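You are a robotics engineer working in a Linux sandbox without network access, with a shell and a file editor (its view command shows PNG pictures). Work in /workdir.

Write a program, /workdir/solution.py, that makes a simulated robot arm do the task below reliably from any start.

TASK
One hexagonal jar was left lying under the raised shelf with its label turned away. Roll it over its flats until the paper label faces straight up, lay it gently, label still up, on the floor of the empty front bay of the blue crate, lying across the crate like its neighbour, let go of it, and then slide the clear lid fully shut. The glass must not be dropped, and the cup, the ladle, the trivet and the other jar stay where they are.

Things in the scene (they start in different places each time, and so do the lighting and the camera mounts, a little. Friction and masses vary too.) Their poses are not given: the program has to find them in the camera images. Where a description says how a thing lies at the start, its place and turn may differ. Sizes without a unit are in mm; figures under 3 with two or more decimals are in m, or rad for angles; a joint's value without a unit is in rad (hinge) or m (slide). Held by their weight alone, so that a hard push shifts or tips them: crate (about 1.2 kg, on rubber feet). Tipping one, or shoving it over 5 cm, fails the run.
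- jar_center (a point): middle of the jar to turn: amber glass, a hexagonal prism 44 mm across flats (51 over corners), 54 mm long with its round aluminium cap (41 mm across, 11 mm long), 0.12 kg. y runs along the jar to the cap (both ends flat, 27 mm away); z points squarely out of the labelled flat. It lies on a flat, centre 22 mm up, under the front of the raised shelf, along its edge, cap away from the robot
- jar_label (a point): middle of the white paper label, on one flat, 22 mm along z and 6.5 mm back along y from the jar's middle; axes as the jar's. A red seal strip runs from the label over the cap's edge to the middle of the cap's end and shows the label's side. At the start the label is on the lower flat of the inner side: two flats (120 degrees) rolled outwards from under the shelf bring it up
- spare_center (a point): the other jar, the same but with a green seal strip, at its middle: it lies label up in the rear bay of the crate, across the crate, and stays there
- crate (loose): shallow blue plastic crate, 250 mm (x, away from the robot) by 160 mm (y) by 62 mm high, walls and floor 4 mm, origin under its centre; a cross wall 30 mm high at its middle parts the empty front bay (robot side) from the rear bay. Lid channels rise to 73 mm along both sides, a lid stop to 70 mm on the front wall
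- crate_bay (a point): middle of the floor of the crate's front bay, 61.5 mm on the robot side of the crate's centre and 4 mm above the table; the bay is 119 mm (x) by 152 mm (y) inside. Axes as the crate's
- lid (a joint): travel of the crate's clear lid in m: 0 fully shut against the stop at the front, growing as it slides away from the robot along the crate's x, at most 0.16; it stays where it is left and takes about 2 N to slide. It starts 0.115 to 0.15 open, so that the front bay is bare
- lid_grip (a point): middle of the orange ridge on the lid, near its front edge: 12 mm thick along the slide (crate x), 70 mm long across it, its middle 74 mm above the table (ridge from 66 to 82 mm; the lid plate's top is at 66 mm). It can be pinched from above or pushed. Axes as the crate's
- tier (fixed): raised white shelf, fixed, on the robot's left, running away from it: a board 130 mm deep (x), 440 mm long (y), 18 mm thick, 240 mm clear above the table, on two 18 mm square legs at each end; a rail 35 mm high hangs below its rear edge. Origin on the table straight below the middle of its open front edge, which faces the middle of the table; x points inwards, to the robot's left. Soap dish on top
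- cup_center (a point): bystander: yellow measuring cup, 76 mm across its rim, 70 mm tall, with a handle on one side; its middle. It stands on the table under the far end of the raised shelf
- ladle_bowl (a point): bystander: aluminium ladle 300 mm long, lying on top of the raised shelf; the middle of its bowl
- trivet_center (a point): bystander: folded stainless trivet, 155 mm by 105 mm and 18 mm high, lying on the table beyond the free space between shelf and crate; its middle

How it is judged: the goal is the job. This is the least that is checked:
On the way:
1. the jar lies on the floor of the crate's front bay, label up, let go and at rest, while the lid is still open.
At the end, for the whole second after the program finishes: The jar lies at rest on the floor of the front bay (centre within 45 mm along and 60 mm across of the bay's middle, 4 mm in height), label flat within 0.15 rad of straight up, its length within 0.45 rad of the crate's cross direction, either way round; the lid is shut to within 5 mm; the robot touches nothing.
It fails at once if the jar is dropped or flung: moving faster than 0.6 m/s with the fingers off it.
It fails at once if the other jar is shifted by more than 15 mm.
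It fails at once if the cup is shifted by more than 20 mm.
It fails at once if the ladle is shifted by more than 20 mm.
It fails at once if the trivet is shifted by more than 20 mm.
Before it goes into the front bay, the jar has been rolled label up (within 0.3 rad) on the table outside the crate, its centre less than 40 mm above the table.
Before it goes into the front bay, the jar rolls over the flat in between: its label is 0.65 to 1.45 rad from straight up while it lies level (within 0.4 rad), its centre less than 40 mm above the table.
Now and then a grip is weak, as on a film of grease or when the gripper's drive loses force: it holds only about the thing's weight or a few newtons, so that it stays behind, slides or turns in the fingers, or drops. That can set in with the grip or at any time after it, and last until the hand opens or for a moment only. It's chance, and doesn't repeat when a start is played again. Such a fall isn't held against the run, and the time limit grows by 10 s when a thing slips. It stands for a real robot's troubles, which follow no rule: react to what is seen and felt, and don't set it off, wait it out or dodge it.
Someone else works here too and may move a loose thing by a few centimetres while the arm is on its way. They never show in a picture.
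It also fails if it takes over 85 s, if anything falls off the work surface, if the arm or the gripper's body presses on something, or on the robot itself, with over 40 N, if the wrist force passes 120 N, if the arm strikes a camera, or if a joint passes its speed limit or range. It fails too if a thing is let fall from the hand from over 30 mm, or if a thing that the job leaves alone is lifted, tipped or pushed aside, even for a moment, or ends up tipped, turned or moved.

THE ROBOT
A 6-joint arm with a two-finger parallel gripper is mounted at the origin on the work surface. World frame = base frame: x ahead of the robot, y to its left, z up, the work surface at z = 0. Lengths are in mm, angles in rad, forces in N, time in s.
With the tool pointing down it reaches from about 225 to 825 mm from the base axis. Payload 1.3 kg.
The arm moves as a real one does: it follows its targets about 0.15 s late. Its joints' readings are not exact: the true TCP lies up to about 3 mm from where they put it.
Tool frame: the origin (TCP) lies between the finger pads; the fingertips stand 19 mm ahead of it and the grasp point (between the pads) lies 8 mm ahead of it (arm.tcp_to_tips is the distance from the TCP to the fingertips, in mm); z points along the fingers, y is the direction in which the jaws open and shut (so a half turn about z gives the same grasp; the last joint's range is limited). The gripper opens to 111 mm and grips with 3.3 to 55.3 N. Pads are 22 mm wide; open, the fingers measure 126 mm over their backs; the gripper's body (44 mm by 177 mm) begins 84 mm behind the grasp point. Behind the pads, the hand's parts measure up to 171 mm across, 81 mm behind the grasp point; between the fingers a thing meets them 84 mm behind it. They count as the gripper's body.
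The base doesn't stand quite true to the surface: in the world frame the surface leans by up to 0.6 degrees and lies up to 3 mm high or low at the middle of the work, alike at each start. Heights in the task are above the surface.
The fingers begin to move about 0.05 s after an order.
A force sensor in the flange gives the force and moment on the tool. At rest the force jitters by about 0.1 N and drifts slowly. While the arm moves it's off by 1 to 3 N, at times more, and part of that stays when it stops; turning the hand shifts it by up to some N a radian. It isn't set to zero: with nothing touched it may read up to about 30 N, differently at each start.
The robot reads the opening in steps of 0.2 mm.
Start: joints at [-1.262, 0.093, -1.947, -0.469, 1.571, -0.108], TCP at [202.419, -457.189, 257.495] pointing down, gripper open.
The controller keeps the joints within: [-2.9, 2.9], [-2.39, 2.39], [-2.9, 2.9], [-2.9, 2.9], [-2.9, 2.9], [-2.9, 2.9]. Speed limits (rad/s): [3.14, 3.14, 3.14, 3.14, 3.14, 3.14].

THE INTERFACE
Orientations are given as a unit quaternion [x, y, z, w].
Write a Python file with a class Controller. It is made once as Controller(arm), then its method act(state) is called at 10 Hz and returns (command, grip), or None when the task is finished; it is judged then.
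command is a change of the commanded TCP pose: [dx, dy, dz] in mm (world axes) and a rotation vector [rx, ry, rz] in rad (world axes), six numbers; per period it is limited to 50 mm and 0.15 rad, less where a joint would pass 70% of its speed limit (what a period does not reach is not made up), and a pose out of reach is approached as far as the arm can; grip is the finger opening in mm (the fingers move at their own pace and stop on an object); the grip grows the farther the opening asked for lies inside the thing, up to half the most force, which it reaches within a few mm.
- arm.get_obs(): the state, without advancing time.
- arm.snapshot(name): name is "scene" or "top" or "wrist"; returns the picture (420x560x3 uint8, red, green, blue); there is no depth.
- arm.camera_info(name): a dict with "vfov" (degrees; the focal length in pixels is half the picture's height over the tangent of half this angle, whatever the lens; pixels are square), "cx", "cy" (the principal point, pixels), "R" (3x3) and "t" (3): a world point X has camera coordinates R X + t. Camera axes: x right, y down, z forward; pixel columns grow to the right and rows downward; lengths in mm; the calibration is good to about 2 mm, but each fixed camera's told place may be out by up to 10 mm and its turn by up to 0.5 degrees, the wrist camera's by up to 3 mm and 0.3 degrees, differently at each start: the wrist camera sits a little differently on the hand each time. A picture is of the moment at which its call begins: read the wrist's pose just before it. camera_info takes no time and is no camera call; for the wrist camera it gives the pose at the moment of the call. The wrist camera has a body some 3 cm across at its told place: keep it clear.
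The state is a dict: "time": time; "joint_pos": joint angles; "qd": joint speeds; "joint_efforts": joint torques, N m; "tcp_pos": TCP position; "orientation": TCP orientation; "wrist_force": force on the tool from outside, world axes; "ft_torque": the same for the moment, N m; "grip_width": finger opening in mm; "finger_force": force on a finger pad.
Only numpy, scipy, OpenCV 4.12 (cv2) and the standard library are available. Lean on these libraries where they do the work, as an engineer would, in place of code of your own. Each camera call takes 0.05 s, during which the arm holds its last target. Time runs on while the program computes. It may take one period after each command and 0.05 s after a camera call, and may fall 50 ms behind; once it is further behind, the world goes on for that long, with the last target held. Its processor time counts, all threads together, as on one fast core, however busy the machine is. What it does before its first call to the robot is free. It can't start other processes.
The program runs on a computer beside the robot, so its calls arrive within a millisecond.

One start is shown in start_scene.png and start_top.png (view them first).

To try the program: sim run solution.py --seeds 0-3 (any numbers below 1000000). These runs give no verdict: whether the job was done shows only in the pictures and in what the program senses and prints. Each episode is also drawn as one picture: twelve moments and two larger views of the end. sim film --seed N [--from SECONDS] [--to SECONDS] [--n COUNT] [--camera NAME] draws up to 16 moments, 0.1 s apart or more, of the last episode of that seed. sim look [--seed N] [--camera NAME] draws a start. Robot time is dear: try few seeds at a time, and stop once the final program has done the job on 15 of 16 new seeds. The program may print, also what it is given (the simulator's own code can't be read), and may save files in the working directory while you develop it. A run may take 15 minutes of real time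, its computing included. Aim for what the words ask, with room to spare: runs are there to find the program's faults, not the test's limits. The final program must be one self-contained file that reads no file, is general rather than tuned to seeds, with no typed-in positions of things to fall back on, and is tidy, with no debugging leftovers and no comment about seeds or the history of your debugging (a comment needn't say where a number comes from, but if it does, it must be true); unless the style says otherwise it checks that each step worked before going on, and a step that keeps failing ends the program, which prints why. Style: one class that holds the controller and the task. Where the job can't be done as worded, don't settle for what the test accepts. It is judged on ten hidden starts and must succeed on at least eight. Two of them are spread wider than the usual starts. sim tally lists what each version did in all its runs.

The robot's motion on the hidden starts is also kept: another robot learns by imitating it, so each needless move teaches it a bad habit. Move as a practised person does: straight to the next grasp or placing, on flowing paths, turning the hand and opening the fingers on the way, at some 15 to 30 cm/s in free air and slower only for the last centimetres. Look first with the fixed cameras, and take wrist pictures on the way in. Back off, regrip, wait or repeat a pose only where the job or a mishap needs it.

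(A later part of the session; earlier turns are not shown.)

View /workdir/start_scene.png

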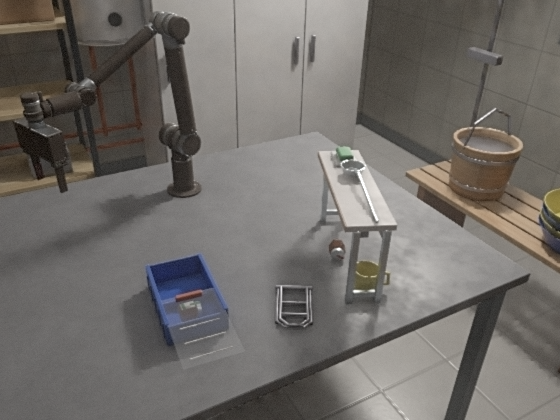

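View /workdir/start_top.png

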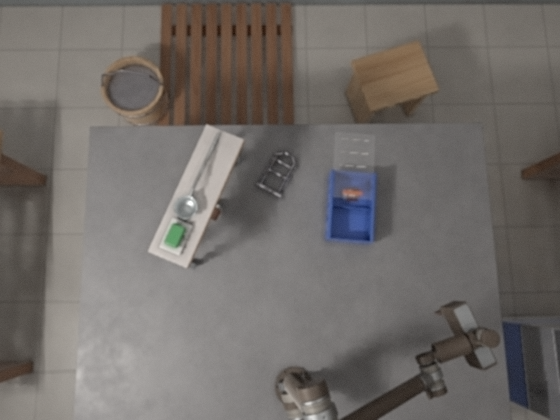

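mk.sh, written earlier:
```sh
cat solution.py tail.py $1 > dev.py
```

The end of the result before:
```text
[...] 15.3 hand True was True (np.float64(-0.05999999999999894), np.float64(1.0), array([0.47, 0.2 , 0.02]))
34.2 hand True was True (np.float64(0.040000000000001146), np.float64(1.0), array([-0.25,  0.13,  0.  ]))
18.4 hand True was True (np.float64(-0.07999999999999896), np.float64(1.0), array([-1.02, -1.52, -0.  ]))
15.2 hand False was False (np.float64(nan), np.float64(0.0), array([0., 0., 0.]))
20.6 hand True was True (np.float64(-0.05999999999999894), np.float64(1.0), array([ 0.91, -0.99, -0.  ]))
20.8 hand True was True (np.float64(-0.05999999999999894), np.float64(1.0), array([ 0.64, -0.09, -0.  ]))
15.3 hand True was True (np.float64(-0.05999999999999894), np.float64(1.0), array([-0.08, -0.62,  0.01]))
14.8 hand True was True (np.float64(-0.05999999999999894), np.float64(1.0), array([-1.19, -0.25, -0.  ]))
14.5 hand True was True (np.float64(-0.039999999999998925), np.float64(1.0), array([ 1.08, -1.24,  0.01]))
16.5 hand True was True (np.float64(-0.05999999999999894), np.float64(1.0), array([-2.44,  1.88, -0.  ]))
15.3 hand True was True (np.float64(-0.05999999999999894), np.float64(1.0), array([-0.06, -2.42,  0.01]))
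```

```bash
cd /workdir; grep -n dbg solution.py; wc -l solution.py; sed -n 1,480p solution.py
```

```bash
cd /workdir; sed -n '481,$p' solution.py
```

```bash
cd /workdir; cat mk.sh tail.py audit.py; sim tally
```

```text
963 solution.py
"""Roll the hexagonal jar label up, lay it in the crate's front bay and shut the lid.

The jar is pinched by its two flat ends, so that tilting the hand about the jaw axis rolls it.
A hand pose is [x, y, z, yaw, tilt]: the place of the hold point (where the jar's axis passes
between the pads), the heading of the jaw axis, and the turn about that axis away from pointing
straight down. Lengths are in mm, angles in rad, forces in N, times in s.
"""
from collections import deque
from itertools import product

import cv2
import numpy as np
from scipy.optimize import least_squares
from scipy.spatial.transform import Rotation

# Robot
PERIOD = 0.1
START_TCP = (202.419, -457.189, 257.495)
HOLD = 12.0                             # from the TCP to the hold point
SHOULDER_HEIGHT, UPPER_ARM, FOREARM = 206.0, 411.0, 337.0
WRIST_BACK, WRIST_LINK, WRIST_OFFSET = 217.0, 158.0, 54.0
WRIST_BEND = 2.55                       # the most that joint 4 is asked to bend
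# Balls (x, y, z, radius) about the hold point, in tool axes: jar, camera, wrist and gripper body
HAND = np.array([(0, 0, 0, 26), (0, -40, 0, 14), (0, 40, 0, 14), (81, 0, -158, 18),
                 (0, 0, -WRIST_BACK, 35), (0, 0, -250, 32),
                 *product((-22, 22), (-88, 0, 88), (-85, -170), (0,))], float)
REACH = (240.0, 820.0)
FAST, NEAR, CREEP = 270.0, 160.0, 30.0
TURN_RATE = 1.2
BLEND = np.array([1, 2, 2, 1]) / 6      # smooths the lead pose into the commanded one
WIDE, OPEN, PINCH = 111.0, 84.0, 38.0
TOUCH, BUMP, FIRM = 4.0, 15.0, 8.0

# Jar
FLAT = np.pi / 3
JAR_FLAT, JAR_CORNER, JAR_END = 22.0, 25.4, 27.0
CAP_RADIUS, CAP_START = 20.5, 16.0
# Red places along the jar, on the label's band and the seal strip; the pads hide the outer ones
RED_MARKS, INNER_MARKS = (-19, -17, 4, 8, 20, 22), (-16, 2, 6, 10)
GLASS = np.array([(x, r * np.cos(k * FLAT), r * np.sin(k * FLAT)) for k in range(6)
                  for x, r in ((-JAR_END, 24.5), (-25.0, 25.2), (12.0, 25.2), (CAP_START, 21.0))])
CAP = np.array([(x, CAP_RADIUS * np.cos(a), CAP_RADIUS * np.sin(a))
                for x in (CAP_START, JAR_END) for a in np.arange(16) * np.pi / 8])

# Shelf, trivet and crate
SHELF_HALF, SHELF_CLEAR, SHELF_TOP, SHELF_LEGS = (220.0, 65.0), 240.0, 258.0, 195.0
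TRIVET_RADIUS, TRIVET_TOP = 95.0, 18.0
CRATE_HALF = (125.0, 80.0)
CRATE = np.array(list(product((-125.0, 125.0), (-80.0, 80.0), (0.0, 72.0))))
BAY_X, BAY_MOUTH_HALF, BAY_FLOOR = -61.5, (57.0, 70.0), 4.0
LID_TRAVEL, RIDGE_SHUT_X, RIDGE_TOP = 160.0, -101.0, 82.0
RIDGE_TOUCH = 17.0                      # from the ridge's middle to a touching finger's middle

# Hand poses
SHELF_TILTS = (0.72, 0.9, 0.58)         # keep the wrist and its camera clear of the board
ENTRY = 100.0                           # distance from the shelf, and height, to go under it from
PLACE_TILT = 0.38                       # keeps the hand clear of the crate's rim
CARRY_HEIGHT = 122.0
VIEW_BACK, VIEW_TILT = 45.0, 0.29       # the wrist camera then looks straight down on a place
PUSH_HEIGHT = 74.0                      # of the fingertips: between lid plate and ridge top

MAX_GRASPS, MAX_TRIES = 14, 3


class Controller:
    """Runs the task as a generator that yields once per control period.

    shelf, crate and jar are frames [x, y, heading]; the jar's heading points to its cap. label is
    the label's turn from straight up about that heading, in flats, or None if it is not known.
    """

    def __init__(self, arm):
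        self.arm = arm
        self.steps = self.task()
        self.state = self.lead = self.trail = self.sent = None
        self.shelf = self.trivet = self.crate = self.ridge_x = self.jar = None
        self.label = -2
        self.jar_seen = False
        self.heading_known = True
        self.held_turn = None           # the jar's heading less the hand's yaw while it is held
        self.grip = OPEN
        self.forces = deque(maxlen=5)
        self.table_tints = {}
        self.tick = 0

    def act(self, state):
        self.state = state
        self.forces.append(state["wrist_force"])
        self.tick += 1
        try:
            next(self.steps)
        except StopIteration:
            return None
        except RuntimeError as reason:
            self.say(f"Stopping: {reason}.")
            return None
        self.trail.append(self.lead.copy())
        pose = BLEND @ np.array(self.trail)
        axes = self.tool_axes(pose)
        tcp = pose[:3] - HOLD * axes[:, 2]
        turn = Rotation.from_matrix(axes @ self.sent[1].T).as_rotvec()
        command = np.r_[tcp - self.sent[0], turn]
        self.sent = tcp, axes
        return command, self.grip

    def say(self, text):
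        print(f"{self.state['time']:5.1f} s  {text}")

    # ------------------------------------------------------------------ the task

    def task(self):
        self.lead = np.r_[np.subtract(START_TCP, (0, 0, HOLD)), self.hand_pose()[3], 0.0]
        self.trail = deque([self.lead.copy()] * len(BLEND), maxlen=len(BLEND))
        self.sent = np.array(START_TCP), self.tool_axes(self.lead)
        self.survey()
        yield from self.go_to_shelf()
        yield from self.stow_jar()
        yield from self.shut_lid()

    def go_to_shelf(self):
        """Swing over the crate, wide of the base, to where the wrist camera sees the jar."""
        def entry():
            return self.entry(np.r_[self.jar[:2], 0.0, self.jar[2], SHELF_TILTS[0]])

        over = self.lead + 0.7 * (entry() - self.lead)
        over[:2] *= max(1.0, 400 / np.linalg.norm(over[:2]))
        yield from self.move(self.at_height(over, CARRY_HEIGHT + 35))
        yield from self.move(entry, watch=self.watch_jar)
        if not (self.jar_seen or self.look_at_jar()):
            yield from self.find_jar()

    def stow_jar(self):
        """Take the step that the jar's place and turn call for, until it lies right in the bay."""
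        for _ in range(MAX_GRASPS):
            step = yield from self.take_jar()
            if step in ("draw out", "shift"):
                yield from self.shift_to_free_ground(step == "draw out")
            elif step == "drag":
                yield from self.drag_from_walls()
            elif step == "roll":
                if (yield from self.roll()) and self.label == 0 and self.label_is_up_in_hand():
                    step = "lay"
            if step == "lay":
                yield from self.lay_in_bay()
            yield from self.let_go()
            if not (self.jar_seen and self.look_at_jar()):
                yield from self.find_jar()
            if self.jar_is_stowed():
                self.say("The jar lies label up in the front bay.")
                return
        raise RuntimeError("the jar keeps ending up other than label up in the front bay")

    def take_jar(self):
        """Go to the jar, watching it, and pinch it. Returns the step it is held for, or None."""
        def grasp():
            return np.r_[self.jar[:2], self.jar_height(self.jar), self.jar[2] - turn, tilt]

        for _ in range(MAX_TRIES):
            label = self.label
            step, yaw, tilt, self.grip = self.plan_grasp()
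            if step == "drag":
                return step
            turn = self.jar[2] - yaw
            along, across = self.to_local(self.lead[[0, 1, 3]], self.jar)
            around_jar = (abs(along) < 10 and abs(across) < 35 and abs(yaw - self.lead[3]) < 0.3
                          and self.lead[2] < 2 * JAR_FLAT)
            if not ((around_jar or (yield from self.approach(grasp, step == "draw out")))
                    and (yield from self.move(grasp, NEAR, self.bumped))
                    and (yield from self.settle(12.0, 0.15, self.bumped))):
                self.jar_seen = False
                return None
            self.read_label(self.take_view("wrist"))
            if self.label in (label, None):
                break
        yield from self.settle(6.0, 0.07)
        self.grip = PINCH
        yield from self.wait_for_fingers()
        self.held_turn = turn
        return None if self.jar_slipped() else step

    def approach(self, grasp, under_shelf):
        """Bring the open hand to just before the grasp pose. False if the jar has gone."""
        if under_shelf:
            yield from self.move(lambda: self.entry(grasp()), watch=self.watch_jar)
            last = self.outwards(45, 10)
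        else:
            yield from self.rise()
            yield from self.move(lambda: self.at_height(grasp(), CARRY_HEIGHT), watch=self.watch_jar)
            yield from self.settle(15.0)
            last = (0, 0, 45, 0, 0)
        behind_wall = self.box_distance(self.crate, CRATE_HALF, self.jar) < 50
        return ((yield from self.move(lambda: grasp() + last, NEAR, self.watch_jar))
                and (self.look_at_jar() or behind_wall))

    def shift_to_free_ground(self, under_shelf):
        """Carry the jar, low if the way is free, to where there is room to roll it."""
        x, y, yaw = self.choose_rolling_ground()
        rest = np.array([x, y, JAR_FLAT, yaw, self.lead[4]])
        for out in (60, 130) if under_shelf else (0,):
            path = [self.lead + self.outwards(out, 18), self.at_height(rest, 2 * JAR_FLAT)]
            if self.clearance(np.linspace(*path, 12), under_shelf=True).min() > 15:
                break
        else:
            up = [self.lead + self.outwards(60, 18), self.entry(self.lead) + (0, 0, 20, 0, 0)]
            path = [*(up if under_shelf else self.way_up()), self.at_height(rest, CARRY_HEIGHT)]
        for pose in path:
            if not (yield from self.move(pose, watch=self.jar_slipped)):
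                return
        yield from self.set_down(rest)

    def roll(self):
        """Roll the held jar over its lower edge onto the next flat. True if it is still held."""
        sense, _ = self.next_roll(self.lead[3])
        start, unloaded = self.lead.copy(), self.state["wrist_force"][2]
        relief = 1.5
        for angle in np.linspace(0, sense * FLAT, 12)[1:]:
            pressing = self.state["wrist_force"][2] - unloaded > 2 * TOUCH
            relief = relief + 0.5 if pressing else max(0.0, relief - 0.15)
            self.lead = self.rolled(start, angle) + (0, 0, relief, 0, 0)
            yield
        yield from self.settle(10.0, 0.06)
        if self.jar_slipped():
            return False
        if self.label is not None:
            self.label = self.wrap(self.label + sense * round(np.cos(self.held_turn)), 6)
        return True

    def lay_in_bay(self):
        """Carry the jar over the crate's side and set it down across the front bay."""
        tilt = self.lead[4]

        def rest():
            return np.r_[self.bay()[:2], BAY_FLOOR + JAR_FLAT, self.crate[2] - np.pi / 2, tilt]

        def watch():
            if self.tick % 2 == 0 and np.linalg.norm(rest()[:2] - self.hand_pose()[:2]) < 75:
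                self.look_at_crate("wrist")
            return self.jar_slipped()

        def too_weak_to_go_on():
            return (self.state["finger_force"] < FIRM
                    and self.box_distance(self.crate, CRATE_HALF, self.hand_pose()) > 75)

        for pose in self.way_up(rest()):
            if not (yield from self.move(pose, watch=lambda: watch() or too_weak_to_go_on())):
                if self.held_turn is not None:
                    self.say("The grip is weak: setting the jar down to take it anew.")
                    self.halt()
                    yield from self.set_down(self.at_height(self.lead, JAR_FLAT))
                return
        landings = 0
        for _ in range(2 * MAX_TRIES):
            if not ((yield from self.move(lambda: self.at_height(rest(), CARRY_HEIGHT), watch=watch))
                    and (yield from self.settle(22.0, watch=self.jar_slipped))):
                return
            seen = self.look_at_crate("wrist") or self.look_at_crate("top")
            if not seen or np.linalg.norm(rest()[:2] - self.lead[:2]) > 10:
                continue
            yield from self.set_down(rest())
            landings += 1
            # Landing high twice with the bay in place means that the jar has slid down the pads.
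            if self.held_turn is None or self.lead[2] - rest()[2] < (12 if landings == 1 else 22):
                return
        raise RuntimeError("the jar does not reach the floor of the front bay")

    def set_down(self, rest):
        """Lower the hand until it, or the jar in it, touches."""
        unloaded = deque([self.state["wrist_force"][2]], maxlen=5)

        def stop():
            force = self.state["wrist_force"][2]
            above = self.hand_pose()[2] - rest[2]
            if force - np.median(unloaded) > (TOUCH if above < 12 else 2 * TOUCH):
                return True
            if above > 6:
                unloaded.append(force)
            return self.held_turn is not None and self.jar_slipped()

        if ((yield from self.move(rest + (0, 0, 9, 0, 0), NEAR, stop))
                and (yield from self.move(rest - (0, 0, 7, 0, 0), CREEP, stop))):
            yield from self.settle(3.0, watch=stop)
        self.halt()

    def let_go(self):
        """Open the fingers; the jar is expected where they left it."""
        if self.held_turn is not None:
            pose = self.hand_pose()
            self.jar = np.r_[pose[:2], pose[3] + self.held_turn]
            self.held_turn = None
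        inside = self.in_crate(self.lead) and self.lead[2] < CARRY_HEIGHT / 2
        self.grip = min(OPEN, self.state["grip_width"] + 22) if inside else OPEN
        yield from self.wait_for_fingers()

    def find_jar(self):
        """Search for a jar that is not where it was expected."""
        self.jar_seen = self.heading_known = False
        last = self.jar[:2].copy()
        self.grip = WIDE
        for hint in ("last", "wrist", "bay", "top", "scene"):
            known = {"last": last, "bay": self.bay()[:2]}
            place = known[hint] if hint in known else self.spot_jar(hint, last, 400)
            if place is None:
                continue
            yield from self.rise()
            behind = self.to_world(np.r_[place, self.lead[3]], (0.0, -VIEW_BACK))
            view = np.r_[behind, CARRY_HEIGHT + 10, self.lead[3], VIEW_TILT]
            if self.shelf_gap(view) < 25:
                view = self.entry(np.r_[place, 0.0, self.shelf[2], SHELF_TILTS[0]])
            yield from self.move(self.at_height(view, CARRY_HEIGHT + 10))
            yield from self.settle(5.0)
            self.jar[:2] = place
            self.look_at_crate("wrist")
            if self.look_at_jar():
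                return
        raise RuntimeError("the jar is not to be seen lying on the table or in the front bay")

    def drag_from_walls(self):
        """Draw a jar that leaves no room for the fingers to the bay's middle, by its top."""
        top = np.r_[self.jar[:2], BAY_FLOOR + 2 * JAR_FLAT + self.arm.tcp_to_tips - HOLD,
                    self.lead[3], 0.0]
        yield from self.rise()
        yield from self.move(self.at_height(top, CARRY_HEIGHT))
        yield from self.set_down(top)
        self.jar[:2] += 0.6 * (self.bay()[:2] - self.jar[:2])
        yield from self.move(self.lead - (0, 0, 2, 0, 0), CREEP)
        yield from self.move(np.r_[self.jar[:2], self.lead[2:]], 2 * CREEP)
        yield from self.settle(4.0)
        self.jar_seen = False
        yield from self.rise()

    def shut_lid(self):
        """Pull the lid's ridge to its stop with the sides of the fingertips."""
        def at(x, lift=0.0):
            height = PUSH_HEIGHT + self.arm.tcp_to_tips - HOLD + lift
            return np.r_[self.to_world(self.crate, (x, 0.0)), height, self.crate[2] - np.pi / 2, 0]

        def watch():
            if self.tick % 3 == 0:
                self.look_at_crate("wrist")

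        def stopped():
            """The crate slides under little more force than the lid, so a small rise counts."""
            force = self.state["finger_force"]
            if self.to_local(self.crate, self.hand_pose())[0] > RIDGE_SHUT_X + RIDGE_TOUCH + 10:
                sliding.append(force)
                return force > 2 * TOUCH
            return force > 1.25 * np.median(sliding) + 0.3

        sliding = deque([TOUCH], maxlen=5)
        yield from self.rise()
        for _ in range(MAX_TRIES):
            self.grip = 36.0
            yield from self.move(lambda: at(self.ridge_x + RIDGE_TOUCH + 14, 35), watch=watch)
            yield from self.move(at(self.ridge_x + RIDGE_TOUCH + 18), NEAR)
            yield from self.settle(20.0)
            for short, speed in ((13, NEAR), (1, CREEP), (-9, CREEP / 3)):
                pose = at(RIDGE_SHUT_X + RIDGE_TOUCH + short)
                if not (yield from self.move(pose, speed, stopped)):
                    break
            self.halt()
            stop_x = self.to_local(self.crate, self.lead)[0]
            yield from self.move(at(stop_x + 14, 8), NEAR)
            yield from self.move(at(stop_x + 14, 60))
            self.grip = OPEN
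            yield from self.settle(6.0)
            self.ridge_x = None
            if not (self.look_at_crate("wrist") and self.ridge_x is not None):
                self.look_at_crate("top")
            if self.ridge_x is None:
                raise RuntimeError("the lid's ridge cannot be seen")
            if self.ridge_x - RIDGE_SHUT_X < 2.5:
                self.say("The lid is shut.")
                return
        raise RuntimeError("the lid does not shut")

    # ------------------------------------------------------------------ checks

    def jar_slipped(self):
        """True, and the hand stops, if the fingers have closed past the jar's size."""
        if self.held_turn is not None and self.state["grip_width"] < PINCH + 4:
            self.say("The jar is not in the fingers.")
            self.halt()
            self.jar = self.lead[[0, 1, 3]] + (0, 0, self.held_turn)
            self.held_turn, self.jar_seen = None, False
            if self.lead[2] > 2.5 * JAR_FLAT:
                self.label = None
        return self.held_turn is None

    def bumped(self):
        """True, and the hand stops, if the wrist force has jumped."""
        jumped = np.linalg.norm(self.forces[-1] - self.forces[0]) > BUMP
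        if jumped:
            self.say("The hand has met something.")
            self.halt()
        return jumped

    def watch_jar(self):
        if self.tick % 3 == 0:
            self.look_at_jar()
        return self.bumped()

    def label_is_up_in_hand(self):
        """True if the jar has turned with the hand instead of slipping round between the pads."""
        view = self.take_view("wrist")
        pose = self.hand_pose()
        jar = np.r_[pose[:2], pose[3] + self.held_turn]
        for mask, _ in self.amber_blobs(view, jar[:2], 30)[:1]:
            edge = self.outline(view, mask)
            jar, _ = self.fit_outline(view, edge, GLASS, JAR_FLAT, jar)
        turns = np.arange(-1.2, 1.21, 0.04)
        scores = np.nan_to_num([self.seal_score(view, jar, JAR_FLAT, turn, INNER_MARKS)
                                for turn in turns])
        return scores.max() > 0.7 and abs(turns[scores > 0.7].mean()) < 0.22

    def jar_is_stowed(self):
        x, y = self.to_local(self.bay(), self.jar)
        skew = self.wrap(self.jar[2] - self.crate[2] - np.pi / 2, np.pi)
        return self.label == 0 and abs(x) < 38 and abs(y) < 52 and abs(skew) < 0.3

    # ------------------------------------------------------------------ planning

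    def plan_grasp(self):
        """The next step and the yaw, tilt and opening to grasp with: the first option with room."""
        def grasp(yaw, tilt):
            return np.r_[self.jar[:2], JAR_FLAT, yaw, tilt]

        bearing = np.arctan2(self.jar[1], self.jar[0])
        easiest = np.clip(self.lead[3], bearing - 1.2, bearing - 0.75)
        by_ends, across = (easiest + self.wrap(self.jar[2] + turn - easiest, np.pi)
                           for turn in (0, np.pi / 2))
        options = []
        if self.label != 0:
            sense, tilt = self.next_roll(by_ends)
            poses = np.array([grasp(by_ends, tilt), self.rolled(grasp(by_ends, tilt), sense * FLAT)])
            options.append((self.clearance(poses).min(), "roll", by_ends, tilt, OPEN))
        for yaw, opening in ((by_ends, OPEN), (by_ends, 68.0), (across, 76.0), (across, 62.0)):
            room = min(self.shelf_gap(grasp(yaw, 0.0)) - 10, self.finger_room(yaw, opening) + 2)
            step = "lay" if self.label == 0 and yaw == by_ends else "shift"
            options.append((room, step, yaw, 0.0, opening))
        yaw = self.shelf[2] + self.wrap(self.jar[2] - self.shelf[2], np.pi / 2)
        for tilt in SHELF_TILTS:
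            room = self.clearance(grasp(yaw, tilt)[None], under_shelf=True)[0]
            options.append((room - 10, "draw out", yaw, tilt, OPEN))
        room, *plan = max(options, key=lambda option: min(option[0], 5.0))
        if room < 2 and self.in_crate(self.jar):
            return "drag", self.lead[3], 0.0, 0.0
        if room < -20:
            raise RuntimeError("there is no room to take hold of the jar")
        return plan

    def next_roll(self, yaw):
        """Sense of the next roll about the jaw axis, and the tilt to start it from."""
        label = -3 if self.label is None else self.label * round(np.cos(self.jar[2] - yaw))
        if label in (1, 2):
            return -1, FLAT - 0.3
        return 1, (PLACE_TILT - FLAT if label == -1 else -0.45)

    def choose_rolling_ground(self):
        """The place and yaw with room for two rolls that lies most nearly on the way to the bay."""
        radius, bearing, turn = np.meshgrid(np.arange(340, 621, 20), np.arange(-1.1, 0.71, 0.05),
                                            (0.1, -0.3, -0.7, -1.1))
        rest = np.stack([radius * np.cos(bearing), radius * np.sin(bearing), 0 * turn + JAR_FLAT,
                         bearing + turn, 0 * turn], axis=-1).reshape(-1, 5)
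        rest = rest[(self.to_local(self.shelf, rest)[:, 1] < -SHELF_HALF[1] - ENTRY)
                    & (self.box_distance(self.crate, CRATE_HALF, rest) > 60)]
        once = self.rolled(rest, FLAT)
        twice = self.rolled(once, FLAT)
        room = np.min([self.clearance(np.c_[poses[:, :4], np.full(len(poses), tilt)])
                       for poses, tilt in ((rest, self.lead[4]), (rest, -0.45), (once, FLAT - 0.45),
                                           (once, PLACE_TILT - FLAT), (twice, PLACE_TILT))], axis=0)
        way = (np.linalg.norm(rest[:, :2] - self.lead[:2], axis=1)
               + np.linalg.norm(twice[:, :2] - self.bay()[:2], axis=1))
        turning = np.abs(rest[:, 3] - self.lead[3]) + np.abs(rest[:, 3] - self.crate[2] + np.pi / 2)
        cost = way + 80 * turning + 6 * np.maximum(0, 45 - room) + 40 * np.maximum(0, 25 - room)
        return rest[np.argmin(cost), [0, 1, 3]]

    def clearance(self, poses, under_shelf=False):
        """For each pose, how far the hand and wrist keep from obstacles and the arm's limits.

        The shelf counts as solid, so that the hand can come and go from above, unless under_shelf.
```

```text
        """
        wrist_joint, arm_room = self.arm_posture(poses)
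        balls = np.concatenate([self.hand_balls(poses), wrist_joint[:, None]], axis=1)
        shelf = self.box_distance(self.shelf, SHELF_HALF, balls) - 10
        if under_shelf:
            legs = SHELF_LEGS - np.abs(self.to_local(self.shelf, balls)[..., 0])
            shelf = np.maximum(shelf, np.minimum(SHELF_CLEAR - balls[..., 2], legs))
        with_lid = np.r_[self.to_world(self.crate, (LID_TRAVEL / 2, 0.0)), self.crate[2]]
        crate = self.box_distance(with_lid, np.add(CRATE_HALF, (LID_TRAVEL / 2, 0)), balls)
        trivet = np.linalg.norm(balls[..., :2] - self.trivet, axis=-1) - TRIVET_RADIUS
        gaps = np.min([shelf, np.maximum(crate, balls[..., 2] - RIDGE_TOP),
                       np.maximum(trivet, balls[..., 2] - TRIVET_TOP),
                       np.linalg.norm(balls[..., :2], axis=-1) - 95], axis=0)
        return np.minimum((gaps - np.r_[HAND[:, 3], 38.0]).min(axis=1), arm_room)

    def arm_posture(self, poses):
        """Where joint 4 is for each pose, and its room: to the table, to bend and to reach."""
        ahead = self.tool_axes(poses)[..., 2]
        wrist = poses[:, :3] - WRIST_BACK * ahead
        pan = (np.arctan2(wrist[:, 1], wrist[:, 0])
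               - np.arctan2(WRIST_OFFSET, np.linalg.norm(wrist[:, :2], axis=1)))
        outward = np.c_[np.cos(pan), np.sin(pan), np.zeros_like(pan)]
        link = np.cross(ahead, np.cross((0, 0, 1), outward))
        link /= np.linalg.norm(link, axis=1, keepdims=True)
        joint = wrist - WRIST_LINK * link
        out, up = (joint * outward).sum(axis=1), joint[:, 2] - SHOULDER_HEIGHT
        span = np.hypot(out, up)
        cosine = (span ** 2 + FOREARM ** 2 - UPPER_ARM ** 2) / (2 * span * FOREARM)
        forearm = np.arctan2(out, up) + np.arccos(np.clip(cosine, -1, 1))
        bend = np.abs(np.arctan2((link * outward).sum(axis=1), link[:, 2]) - forearm)
        return joint, np.min([joint[:, 2] - 50, WRIST_LINK * (WRIST_BEND - bend),
                              UPPER_ARM + FOREARM - 10 - span], axis=0)

    def hand_balls(self, poses):
        return poses[..., None, :3] + HAND[:, :3] @ np.swapaxes(self.tool_axes(poses), -1, -2)

    def shelf_gap(self, pose):
        """Distance in plan between the hand and the shelf."""
        return (self.box_distance(self.shelf, SHELF_HALF, self.hand_balls(pose)) - HAND[:, 3]).min()

    def finger_room(self, yaw, opening):
        """Gap between the crate's walls and open fingers that come straight down on the jar."""
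        reach = opening / 2 + 7.5
        corners = self.to_world(np.r_[self.jar[:2], yaw], list(product((-reach, reach), (-11, 11))))
        if self.in_crate(self.jar):
            return -self.box_distance(self.bay(), BAY_MOUTH_HALF, corners).max()
        return self.box_distance(self.crate, CRATE_HALF, corners).min()

    def entry(self, pose):
        """The pose in front of the shelf from which the hand goes under it to this one."""
        outside = -self.to_local(self.shelf, pose)[1] - SHELF_HALF[1]
        return self.at_height(pose + self.outwards(max(0.0, ENTRY - outside), 0), ENTRY)

    def way_up(self, towards=None):
        """Poses that lift the held jar to carrying height, clear of the crate's rim."""
        pose = self.lead.copy()
        if self.in_crate(pose):
            pose[:2] = (pose[:2] + self.bay()[:2]) / 2
            return [pose + (0, 0, 12, 0, 0), self.at_height(pose, CARRY_HEIGHT)]
        if towards is not None:
            free = max(0.0, self.box_distance(self.crate, CRATE_HALF, pose) - 90)
            pose += (towards - pose) * free / np.linalg.norm((towards - pose)[:2])
        return [self.at_height(pose, CARRY_HEIGHT)]

    def outwards(self, distance, lift):
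        """Change of pose away from the shelf's front edge and up."""
        heading = self.shelf[2]
        return np.array([distance * np.sin(heading), -distance * np.cos(heading), lift, 0, 0])

    def bay(self):
        return np.r_[self.to_world(self.crate, (BAY_X, 0.0)), self.crate[2]]

    def in_crate(self, place):
        return self.box_distance(self.crate, CRATE_HALF, place) < 0

    def jar_height(self, place):
        return JAR_FLAT + BAY_FLOOR * self.in_crate(place)

    # ------------------------------------------------------------------ motion

    def move(self, goal, speed=FAST, watch=None):
        """Lead the hand straight to goal, a pose or a function giving one.

        Moves that follow each other blend. Returns False as soon as watch() is true.
        """
        while True:
            gap = (goal() if callable(goal) else goal) - self.lead
            duration = max(np.linalg.norm(gap[:3]) / speed, np.linalg.norm(gap[3:]) / TURN_RATE)
            periods = round(duration / PERIOD + 0.3)
            self.lead = self.lead + gap / max(periods, 1)
            if periods > 0:
                yield
                if watch and watch():
                    return False
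            if periods <= 1:
                return True

    def settle(self, distance, angle=0.2, watch=None):
        """Let the arm catch up to within a distance and an angle. False if watch() is true."""
        for _ in range(7):
            gap = self.hand_pose() - self.lead
            if np.linalg.norm(gap[:3]) < distance and np.linalg.norm(gap[3:]) < angle:
                break
            yield
            if watch and watch():
                return False
        return True

    def rise(self):
        """Lift the empty hand to carrying height, backing out from the shelf first if need be."""
        if self.shelf_gap(self.lead) < 10:
            yield from self.move(self.at_height(self.entry(self.lead), self.lead[2] + 25))
        if self.lead[2] < CARRY_HEIGHT:
            yield from self.move(self.at_height(self.lead, CARRY_HEIGHT))

    def halt(self):
        """Stop where the hand is now."""
        self.lead = self.hand_pose()
        self.trail.extend([self.lead.copy()] * len(BLEND))

    def wait_for_fingers(self):
        for waited in range(12):
            before = self.state["grip_width"]
            yield
            width = self.state["grip_width"]
            pinching = self.grip == PINCH and self.state["finger_force"] > FIRM
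            if pinching or abs(width - self.grip) < 4 or (waited > 0 and abs(width - before) < 1.5):
                return

    def hand_pose(self):
        axes = Rotation.from_quat(self.state["orientation"]).as_matrix()
        yaw = self.wrap(np.arctan2(axes[1, 1], axes[0, 1]) + np.pi / 3) - np.pi / 3
        return np.r_[self.state["tcp_pos"] + HOLD * axes[:, 2], yaw,
                     np.arctan2(axes[2, 0], -axes[2, 2])]

    # ------------------------------------------------------------------ finding things

    def survey(self):
        """Locate everything with the fixed cameras."""
        top = self.take_view("top")
        self.shelf = self.locate_shelf(top)
        if not self.locate_crate(top) or self.ridge_x is None:
            raise RuntimeError("the crate and its lid cannot be seen")
        self.trivet = self.locate_trivet(top)
        under_edge = self.to_world(self.shelf, (0.0, JAR_CORNER - SHELF_HALF[1]))
        place = self.spot_jar("scene", under_edge, 190)
        self.jar = np.r_[under_edge if place is None else place, self.shelf[2]]

    def locate_shelf(self, view):
        """Match the edges of the bright board in a plan view at its height."""
        plan, places = self.plan_view(view, SHELF_TOP)
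        slope = np.array(np.gradient(np.log(plan.mean(axis=2) + 10)))
        slope /= np.maximum(np.linalg.norm(slope, axis=0), 0.03)
        offsets = np.stack(np.meshgrid(*[np.arange(-245.0, 246, 5)] * 2, indexing="ij"), axis=-1)

        def match(heading):
            inside = np.tanh(-self.box_distance((0, 0, heading), SHELF_HALF, offsets) / 5)
            score = sum(cv2.filter2D(image, -1, kernel)
                        for image, kernel in zip(slope, np.gradient(inside))) * (places[..., 1] > 0)
            return score.max(), np.r_[places.reshape(-1, 2)[score.argmax()], heading]

        _, rough = max(map(match, np.arange(-0.8, 0.81, 0.1)), key=lambda found: found[0])
        _, shelf = max(map(match, rough[2] + np.arange(-0.06, 0.07, 0.02)), key=lambda f: f[0])
        return shelf

    def locate_trivet(self, view):
        """The patch with the most thin grey bars between shelf and crate."""
        plan, places = self.plan_view(view, TRIVET_TOP / 2)
        grey = plan.mean(axis=2).astype(np.uint8)
        bars = cv2.absdiff(grey, cv2.medianBlur(grey, 11)) > 8
        coloured = cv2.dilate(np.uint8(np.ptp(plan, axis=2) > 0.22 * grey), np.ones((9, 9))) > 0
        between = ((self.to_local(self.shelf, places)[..., 1] < -SHELF_HALF[1] - 20)
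                   & (self.to_local(self.crate, places)[..., 1] > CRATE_HALF[1] + 15)
                   & (np.linalg.norm(places, axis=-1) > 300))
        patch = cv2.morphologyEx(np.float32(bars & between & ~coloured), cv2.MORPH_CLOSE,
                                 np.ones((9, 9)))
        return places.reshape(-1, 2)[cv2.GaussianBlur(patch, (0, 0), 10).argmax()]

    def look_at_crate(self, camera):
        view = self.take_view(camera)
        if self.held_turn is not None:
            pose = self.hand_pose()
            view["hidden"] |= self.silhouette(view, self.place(1.35 * GLASS, pose[[0, 1, 3]], pose[2]))
        return self.locate_crate(view)

    def locate_crate(self, view):
        """Fit the crate to the blue outline, then find the lid's orange ridge in it."""
        blue = (self.chroma(view, 2, 0) > 0.13) & ~view["hidden"]
        count, parts, stats, _ = cv2.connectedComponentsWithStats(np.uint8(blue))
        mask = np.zeros_like(blue)
        start = self.crate
        for part in 1 + np.argsort(-stats[1:, cv2.CC_STAT_AREA])[:6]:
            if stats[part, cv2.CC_STAT_AREA] < 150:
                break
            pixels = np.argwhere(parts == part)[::7, ::-1]
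            middle = self.back_project(view, pixels, 60.0).mean(axis=0)
            if start is None and np.linalg.norm(middle) < 850 and middle[0] > 0:
                start = np.r_[middle, 0.0]
            if start is not None and np.linalg.norm(middle - start[:2]) < 190:
                mask |= parts == part
        edge = self.outline(view, mask, bridge_gaps=True)
        if len(edge) < 30:
            return False
        crate, error = self.fit_outline(view, edge, CRATE, 0.0, start)
        ridge_x = self.locate_ridge(view, crate)
        if ridge_x is not None and self.ridge_x is not None:
            # With both ends out of sight, only the ridge shows a shift along the crate.
            start = np.r_[self.to_world(crate, (ridge_x - self.ridge_x, 0.0)), crate[2]]
            crate, error = self.fit_outline(view, edge, CRATE, 0.0, start)
            ridge_x = self.locate_ridge(view, crate)
        sides = self.to_local(crate, self.back_project(view, edge, CRATE[:, 2].max()))[:, 1]
        if error > 3.5 or min(sides.max(), -sides.min()) < CRATE_HALF[1] - 10:
            return False
        self.crate = crate
        if ridge_x is not None:
            self.ridge_x = ridge_x
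        return True

    def locate_ridge(self, view, crate):
        """The place along the crate at which a line across the lid is orange from end to end."""
        along, across = np.arange(-CRATE_HALF[0], 80.0), np.linspace(-30, 30, 13)
        grid = self.place(np.array(list(product(along, across, [0.0]))), crate, RIDGE_TOP - 8)
        pixels = self.project(view, grid)
        orange = self.sample(self.chroma(view, 0, 1) + self.chroma(view, 0, 2), pixels)
        hidden = self.sample(view["hidden"], pixels)
        lines = np.where(hidden, np.inf, orange).reshape(len(along), -1)
        score = np.sort(lines, axis=1)[:, 1]
        unseen = np.isinf(lines).sum(axis=1) > 2
        score[unseen] = 0.0
        around = np.abs(along - along[score.argmax()]) < 16
        if score.max() < 0.08 or unseen[around].any():
            return None
        return along[around & (score > 0.6 * score.max())].mean()

    def amber_blobs(self, view, near, reach):
        """Masks and places of jar-sized amber patches within reach of a place, nearest first."""
        warmth = self.chroma(view, 0, 1)
        level = np.maximum(0.03, 0.3 * cv2.dilate(warmth, np.ones((5, 5))))
        amber = (warmth > level) & (self.chroma(view, 1, 2) < 2 * warmth + 0.03) & ~view["hidden"]
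        amber = cv2.morphologyEx(np.uint8(amber), cv2.MORPH_OPEN, np.ones((3, 3)))
        gap = 1 + 2 * int(2 * self.pixels_per_mm(view, np.r_[near, JAR_FLAT]))
        amber = cv2.morphologyEx(amber, cv2.MORPH_CLOSE, np.ones((gap, gap)))
        blobs = []
        for contour in cv2.findContours(amber, cv2.RETR_EXTERNAL, cv2.CHAIN_APPROX_SIMPLE)[0]:
            moments = cv2.moments(cv2.convexHull(contour))
            left, top, width, height = cv2.boundingRect(contour)
            margin = min(left, top, amber.shape[1] - left - width, amber.shape[0] - top - height)
            if moments["m00"] < max(30, 0.35 * max(width, height) ** 2) or margin < 3:
                continue
            middle = np.array([[moments["m10"], moments["m01"]]]) / moments["m00"]
            place = self.back_project(view, middle, 1.4 * JAR_FLAT)[0]
            area = moments["m00"] / self.pixels_per_mm(view, np.r_[place, JAR_FLAT]) ** 2
            along, across = self.to_local(self.crate, place)
            under_lid = along > -10 and abs(across) < CRATE_HALF[1]
            if (500 < area < 4500 and np.linalg.norm(place - near) < reach and not under_lid
                    and REACH[0] < np.linalg.norm(place) < REACH[1]):
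                blobs.append((cv2.fillPoly(np.zeros_like(amber), [contour], 1) > 0, place))
        return sorted(blobs, key=lambda blob: np.linalg.norm(blob[1] - near))

    def spot_jar(self, camera, near, reach):
        blobs = self.amber_blobs(self.take_view(camera), near, reach)
        return blobs[0][1] if blobs else None

    def look_at_jar(self):
        """Update the jar's frame and label from a wrist picture. True if the jar is seen."""
        view = self.take_view("wrist")
        seen = self.locate_jar(view)
        if seen:
            self.read_label(view)
        return seen

    def read_label(self, view):
        """Take the label to be where the red seal shows, and forget it if that is missing."""
        height = self.jar_height(self.jar)
        scores = {flats: self.seal_score(view, self.jar, height, flats * FLAT)
                  for flats in range(-3, 3)}
        best = max(scores, key=lambda flats: np.nan_to_num(scores[flats]))
        if scores[best] > 0.7:
            self.label = best
        elif self.label is not None and scores[self.label] < 0.55:
            self.label = None

    def locate_jar(self, view):
        """Fit the glass to an amber patch; if its heading is open, the cap's edges decide."""
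        for mask, place in self.amber_blobs(view, self.jar[:2], 120 if self.jar_seen else 300)[:2]:
            height = self.jar_height(place)
            turns = [0.0] if self.heading_known else np.arange(8) * np.pi / 4
            fits = [self.fit_glass(view, mask, height, np.r_[place, self.jar[2] + turn])
                    for turn in turns]
            least = min(error for _, error in fits)
            if least < 1.2:
                self.jar = max((jar for jar, error in fits if error < 1.5 * least + 0.15),
                               key=lambda jar: self.cap_score(view, jar, height))
                self.jar_seen = self.heading_known = True
                return True
        return False

    def fit_glass(self, view, mask, height, jar):
        """Fit twice, the second time without the red that lies on the cap."""
        for _ in range(2):
            edge = self.outline(view, mask)
            if len(edge) < 20:
                return jar, np.inf
            jar, error = self.fit_outline(view, edge, GLASS, height, jar)
            glass = self.silhouette(view, self.place(1.04 * GLASS, jar, height))
            cap = self.silhouette(view, self.place(CAP * (1.3, 1.4, 1.4) - (6, 0, 0), jar, height))
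            mask = mask & (glass | ~cap)
        if (glass & view["hidden"]).sum() > 0.3 * glass.sum() or mask.sum() < 0.25 * glass.sum():
            return jar, np.inf
        return jar, error

    def cap_score(self, view, jar, height):
        """How sharp the picture's edges are along the outline that the cap would have."""
        grey = view["image"].mean(axis=2)
        edges = cv2.morphologyEx(grey, cv2.MORPH_GRADIENT, np.ones((5, 5))) * ~view["hidden"]
        pixels = self.project(view, self.place(CAP[CAP[:, 0] == JAR_END], jar, height))
        return np.median(self.sample(edges, pixels))

    def seal_score(self, view, jar, height, turn, marks=RED_MARKS):
        """Share of the marks that are red if the label had this turn; nan if it cannot be told."""
        normal = np.array([0.0, -np.sin(turn), np.cos(turn)])
        strip = [(x, 0, 0) + normal * (JAR_FLAT if x < CAP_START else CAP_RADIUS)
                 for x in marks]
        points = self.place(np.array(strip), jar, height)
        sight = view["origin"] - points.mean(axis=0)
        facing = self.place(normal[None], (0, 0, jar[2]), 0.0)[0] @ sight / np.linalg.norm(sight)
        if facing < 0.25:
            return np.nan
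        if "seal" not in view:
            warmth = self.chroma(view, 0, 1)
            red = (warmth > 0.11) & (np.abs(self.chroma(view, 1, 2)) < 0.3 * warmth)
            slack = 1 + 2 * int(3 * self.pixels_per_mm(view, points[0]))
            view["seal"] = cv2.dilate(np.uint8(red & ~view["hidden"]), np.ones((slack, slack)))
        share = self.sample(view["seal"], self.project(view, points)).mean()
        return share if share > 0.7 or facing > 0.55 else np.nan

    # ------------------------------------------------------------------ pictures

    def take_view(self, camera):
        """A smoothed picture, balanced on the grey table, its camera model and its hidden pixels."""
        info, state = self.arm.camera_info(camera), self.arm.get_obs()
        image = cv2.GaussianBlur(self.arm.snapshot(camera).astype(np.float32), (0, 0), 0.9)
        rotation, shift = np.array(info["R"]), np.array(info["t"])
        view = {"image": image, "R": rotation, "t": shift, "origin": -rotation.T @ shift,
                "focal": image.shape[0] / 2 / np.tan(np.radians(info["vfov"]) / 2),
                "centre": np.array([info["cx"], info["cy"]])}
        hidden = np.ones(image.shape[:2], bool)
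        hidden[2:-2, 2:-2] = False
        if camera == "wrist":
            axes = Rotation.from_quat(state["orientation"]).as_matrix()
            half = state["grip_width"] / 2
            boxes = [((-15, 15), (side * (half - 4), side * (half + 14)), (-75, 23))
                     for side in (-1, 1)] + [((-24, 24), (-90, 90), (-90, -80))]
            for box in boxes:
                hidden |= self.silhouette(view, state["tcp_pos"] + list(product(*box)) @ axes.T)
        view["hidden"] = hidden
        sparse = image[::8, ::8]
        grey = sparse[np.ptp(sparse, axis=2) < 0.15 * sparse.mean(axis=2)]
        if len(grey) > 0.35 * sparse[..., 0].size or camera not in self.table_tints:
            tint = np.median(grey / (grey.mean(axis=1, keepdims=True) + 1), axis=0)
            self.table_tints[camera] = tint / tint.mean()
        view["image"] = image / self.table_tints[camera]
        return view

    @staticmethod
    def chroma(view, first, second):
        """Relative excess of one colour channel over another."""
        a, b = view["image"][..., first], view["image"][..., second]
        return (a - b) / (a + b + 10)

    @staticmethod
    def pixels_per_mm(view, point):
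        return view["focal"] / np.linalg.norm(point - view["origin"])

    def plan_view(self, view, height):
        """The picture resampled on a level 5 mm grid over the robot's reach, and that grid."""
        places = np.stack(np.meshgrid(np.arange(50.0, 1001, 5), np.arange(-500.0, 751, 5),
                                      indexing="ij"), axis=-1)
        pixels = self.project(view, np.dstack([places, np.full(places.shape[:2], height)]))
        return cv2.remap(view["image"], np.float32(pixels), None, cv2.INTER_LINEAR,
                         borderMode=cv2.BORDER_REPLICATE), places

    def silhouette(self, view, points):
        corners = np.int32(np.round(self.project(view, points)))
        canvas = np.zeros(view["image"].shape[:2], np.uint8)
        return cv2.fillConvexPoly(canvas, cv2.convexHull(corners), 1) > 0

    def outline(self, view, mask, bridge_gaps=False):
        """Border pixels of a mask that lie on its convex hull and touch nothing hidden."""
        contours, _ = cv2.findContours(np.uint8(mask), cv2.RETR_EXTERNAL, cv2.CHAIN_APPROX_NONE)
        if not contours:
            return np.empty((0, 2))
        border = np.concatenate(contours)[:, 0].astype(float)
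        cut = cv2.dilate(np.uint8(view["hidden"]), np.ones((7, 7))) > 0
        hull = border[cv2.convexHull(np.float32(border), returnPoints=False)[:, 0]]
        border = border[::1 + len(border) // 500]
        edge = [border[(self.hull_distance(hull, border) > -2.5) & ~self.sample(cut, border)]]
        if bridge_gaps:
            for ends in np.stack([hull, np.roll(hull, 1, axis=0)], axis=1):
                if not self.sample(cut, ends).any():
                    edge.append(np.linspace(*ends, int(np.linalg.norm(ends[1] - ends[0]) / 4)))
        return np.concatenate(edge)

    def fit_outline(self, view, edge, model, height, start):
        """The frame at which a convex model's outline best fits edge, and the mean error in mm."""
        def residuals(change):
            corners = self.project(view, self.place(model, start + change, height))
            return np.r_[self.hull_distance(corners, edge), change[:2]]

        fit = least_squares(residuals, np.zeros(3), loss="soft_l1", x_scale=(8, 8, 0.08),
                            ftol=1e-4, max_nfev=30)
        frame = start + fit.x
        return frame, np.abs(fit.fun).mean() / self.pixels_per_mm(view, np.r_[frame[:2], height])

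    @staticmethod
    def hull_distance(corners, points):
        """Signed distance of points from the convex hull of corners, negative inside."""
        hull = corners[cv2.convexHull(np.float32(corners), returnPoints=False)[:, 0]]
        sides = np.roll(hull, -1, axis=0) - hull
        normals = sides[:, ::-1] * (1, -1) / (np.linalg.norm(sides, axis=1, keepdims=True) + 1e-9)
        return (points @ normals.T - (hull * normals).sum(axis=1)).max(axis=1)

    @staticmethod
    def sample(image, pixels):
        columns, rows = np.clip(np.int32(np.round(pixels)), 0, np.subtract(image.shape[::-1], 1)).T
        return image[rows, columns]

    @staticmethod
    def project(view, points):
        seen = points @ view["R"].T + view["t"]
        return view["centre"] + view["focal"] * seen[..., :2] / np.maximum(seen[..., 2:], 1.0)

    @staticmethod
    def back_project(view, pixels, height):
        rays = np.c_[(pixels - view["centre"]) / view["focal"], np.ones(len(pixels))] @ view["R"]
        reach = (height - view["origin"][2]) / np.minimum(rays[:, 2:], -1e-3)
        return view["origin"][:2] + rays[:, :2] * reach

    # ------------------------------------------------------------------ geometry

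    @staticmethod
    def tool_axes(pose):
        yaw, tilt = pose[..., 3], pose[..., 4]
        jaw = np.stack([np.cos(yaw), np.sin(yaw), np.zeros_like(yaw)], axis=-1)
        ahead = np.stack([-np.sin(yaw) * np.sin(tilt), np.cos(yaw) * np.sin(tilt), -np.cos(tilt)],
                         axis=-1)
        return np.stack([np.cross(jaw, ahead), jaw, ahead], axis=-1)

    @staticmethod
    def rolled(pose, angle):
        """The hand's pose once the held jar has turned by angle, at most a flat, on its edge."""
        lean = abs(angle) - FLAT / 2
        travel = np.sign(angle) * JAR_CORNER * (0.5 + np.sin(lean))
        yaw = pose[..., 3]
        lift = JAR_CORNER * (np.cos(lean) - np.cos(FLAT / 2))
        change = np.broadcast_arrays(travel * np.sin(yaw), -travel * np.cos(yaw), lift, 0.0, angle)
        return pose + np.stack(change, axis=-1)

    @staticmethod
    def at_height(pose, height):
        return np.r_[pose[:2], height, pose[3:]]

    @staticmethod
    def wrap(value, period=2 * np.pi):
        return value - period * int(np.floor(value / period + 0.5))

    @staticmethod
    def to_world(frame, points):
        c, s = np.cos(frame[2]), np.sin(frame[2])
        return np.asarray(points)[..., :2] @ [[c, s], [-s, c]] + frame[:2]

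    @staticmethod
    def to_local(frame, points):
        c, s = np.cos(frame[2]), np.sin(frame[2])
        return (np.asarray(points)[..., :2] - frame[:2]) @ [[c, -s], [s, c]]

    def place(self, model, frame, height):
        return np.c_[self.to_world(frame, model), model[:, 2] + height]

    def box_distance(self, frame, half, points):
        """Signed distance in plan from a rectangle, negative inside."""
        beyond = np.abs(self.to_local(frame, points)) - half
        return np.linalg.norm(np.maximum(beyond, 0), axis=-1) + np.minimum(beyond.max(axis=-1), 0)
```

```text
cat solution.py tail.py $1 > dev.py


import pickle as _pk, os as _os
np.set_printoptions(precision=2,suppress=True,linewidth=200)
_Base=Controller
class Controller(_Base):
    def __init__(s,arm):
        super().__init__(arm); s.log=[]; s.pics=[]; s.phase=''
        s.tag=None
    def act(s,st):
        try: r=super().act(st)
        except Exception:
            import traceback; print(traceback.format_exc()); r=None
        g=s.steps; names=[]
        while g is not None and hasattr(g,'gi_code'): names.append(g.gi_code.co_name); g=g.gi_yieldfrom
        s.log.append(dict(st=st,lead=s.lead.copy(),pose=s.hand_pose(),grip=s.grip,ph='/'.join(names[1:])))
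        if r is None or (st['time']>80 and s.tick%10==0):
            _pk.dump((s.log,s.pics),open(f'data/run_{s.tag}.pkl','wb'))
        return r
    def take_view(s,cam):
        class A:
            def camera_info(_,n): _.i=arm.camera_info(n); return _.i
            def get_obs(_): _.s=arm.get_obs(); return _.s
            def snapshot(_,n): _.im=arm.snapshot(n); return _.im
        arm=s.arm; s.arm=a=A()
        v=super().take_view(cam); s.arm=arm
        if s.tag is None: s.tag=int(abs(a.i['t'][0]*1000)); print('tag',s.tag)
        s.pics.append(dict(cam=cam,info=a.i,st=a.s,im=a.im,pre=dict(jar=None if s.jar is None else s.jar.copy(),label=s.label,jar_seen=s.jar_seen,heading_known=s.heading_known,held_turn=s.held_turn,table_tints=dict(s.table_tints),crate=s.crate,shelf=s.shelf,trivet=s.trivet,ridge_x=s.ridge_x))); return v
    def look_at_jar(s,*a,**k):
        r=super().look_at_jar(*a,**k); s.pics[-1].update(kind='jar',ok=r,jar=s.jar.copy(),label=s.label); return r
    def look_at_crate(s,*a,**k):
        r=super().look_at_crate(*a,**k); s.pics[-1].update(kind='crate',ok=r,crate=s.crate.copy(),ridge=s.ridge_x); return r
    def label_is_up_in_hand(s):
        r=super().label_is_up_in_hand(); s.pics[-1].update(kind='hand',ok=r); return r
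    def plan_grasp(s):
        r=super().plan_grasp(); s.say(f'plan {r[0]} {np.array(r[1:])} jar {s.jar} label {s.label}'); return r
from off import *
from kin import fk
P=[206.05,410.59,337.32,53.7,158.19,204.85]
o=[]
for tag in sys.argv[1:]:
    log,pics=pickle.load(open(f'data/run_{tag}.pkl','rb'))
    c=Controller(None); c.__dict__.update(pics[-1]['pre']); 
    poses=np.array([l['pose'] for l in log]); q=np.array([l['st']['joint_pos'] for l in log])
    balls=poses[:,None,:3]+np.einsum('nij,kj->nki',c.tool_axes(poses),HAND[:,:3])
    d=c.box_distance(c.shelf,SHELF_HALF,balls); dz=np.abs(balls[...,2]-249)-9
    board=np.where((d>0)&(dz>0),np.hypot(d,dz),np.maximum(d,dz))-HAND[:,3]
    legs=np.min([np.linalg.norm(balls[...,:2]-c.to_world(c.shelf,(s*208,-53)),axis=-1) for s in(-1,1)],0)-13-HAND[:,3]
    cr=[p for p in pics if p.get('kind')=='crate' and p['ok']]
    j=[p for p in pics if p.get('kind')=='jar' and p['ok']]
    jl=[p for p in j if p['st']['time']<cr[0]['st']['time']] if cr else j
    ff=[l['st']['finger_force'] for l in log if l['grip']==PINCH and 50<l['st']['grip_width']<55]
    first=[p for p in j if p["st"]["time"]<5.5]
    print(tag,'T%.1f'%log[-1]['st']['time'],'cam %.0f hand %.0f legs %.0f'%(board[:,3].min(),board.min(),legs.min()),'qmax',np.abs(q).max(0),'ff %.0f-%.0f'%(min(ff),max(ff)),
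      '\n    jar0',c.to_local(c.shelf,first[-1]['jar']).round(),'jarmoved %.0f'%np.linalg.norm(first[0]['jar'][:2]-first[-1]['jar'][:2]),'bay',(c.to_local(c.crate,j[-1]['jar'])-(BAY_X,0)).round(),
      *(('top-wrist',(cr[0]['pre']['crate']-cr[-2]['crate'])[:2].round(),'shove',(cr[-1]['crate']-cr[-2]['crate'])[:2].round(1),'ridge',cr[-1]['ridge']) if len(cr)>1 else ()),'miss',[(p['kind'][0],round(p['st']['time'],1)) for p in pics if p.get('ok') is not None and not p['ok'] and p['st']['time']>3.3])
    im=[p for p in pics if p['cam']=='wrist'][-1]['im'][:,:,::-1].copy(); cv2.putText(im,tag,(5,25),0,.8,(0,0,255),2); o.append(im)
while len(o)%4: o.append(o[0]*0)
cv2.imwrite('pics/a.png',cv2.resize(np.vstack([np.hstack(o[i:i+4]) for i in range(0,len(o),4)]),None,fx=.7,fy=.7,interpolation=cv2.INTER_AREA))
version 1, grab.py: 8 runs, on seeds 0-7; peak wrist force 0 N, highest fall 0 mm, largest shift of a thing to be left alone 0 mm
version 2, ex1.py: 1 runs, on seeds 0; peak wrist force 2 N, highest fall 0 mm, largest shift of a thing to be left alone 0 mm
version 3, dev.py: 1 runs, on seeds 0; peak wrist force 11 N, highest fall 1 mm, largest shift of a thing to be left alone 0 mm
version 4, dev.py: 1 runs, on seeds 0; peak wrist force 6 N, highest fall 0 mm, largest shift of a thing to be left alone 0 mm
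version 5, dev.py: 1 runs, on seeds 0; peak wrist force 11 N, highest fall 0 mm, largest shift of a thing to be left alone 41 mm
version 6, dev.py: 4 runs, on seeds 0-3; peak wrist force 12 N, highest fall 0 mm, largest shift of a thing to be left alone 4 mm
version 7, dev.py: 8 runs, on seeds 4-11; peak wrist force 115 N, highest fall 7 mm, largest shift of a thing to be left alone 134 mm
version 8, dev.py: 3 runs, on seeds 8-10; peak wrist force 10 N, highest fall 0 mm, largest shift of a thing to be left alone 1 mm
version 9, dev.py: 8 runs, on seeds 0-7; peak wrist force 15 N, highest fall 79 mm, largest shift of a thing to be left alone 4 mm
version 10, dev.py: 5 runs, on seeds 0-2,4,7; peak wrist force 15 N, highest fall 80 mm, largest shift of a thing to be left alone 8 mm
The program as it stands hasn't run.
```

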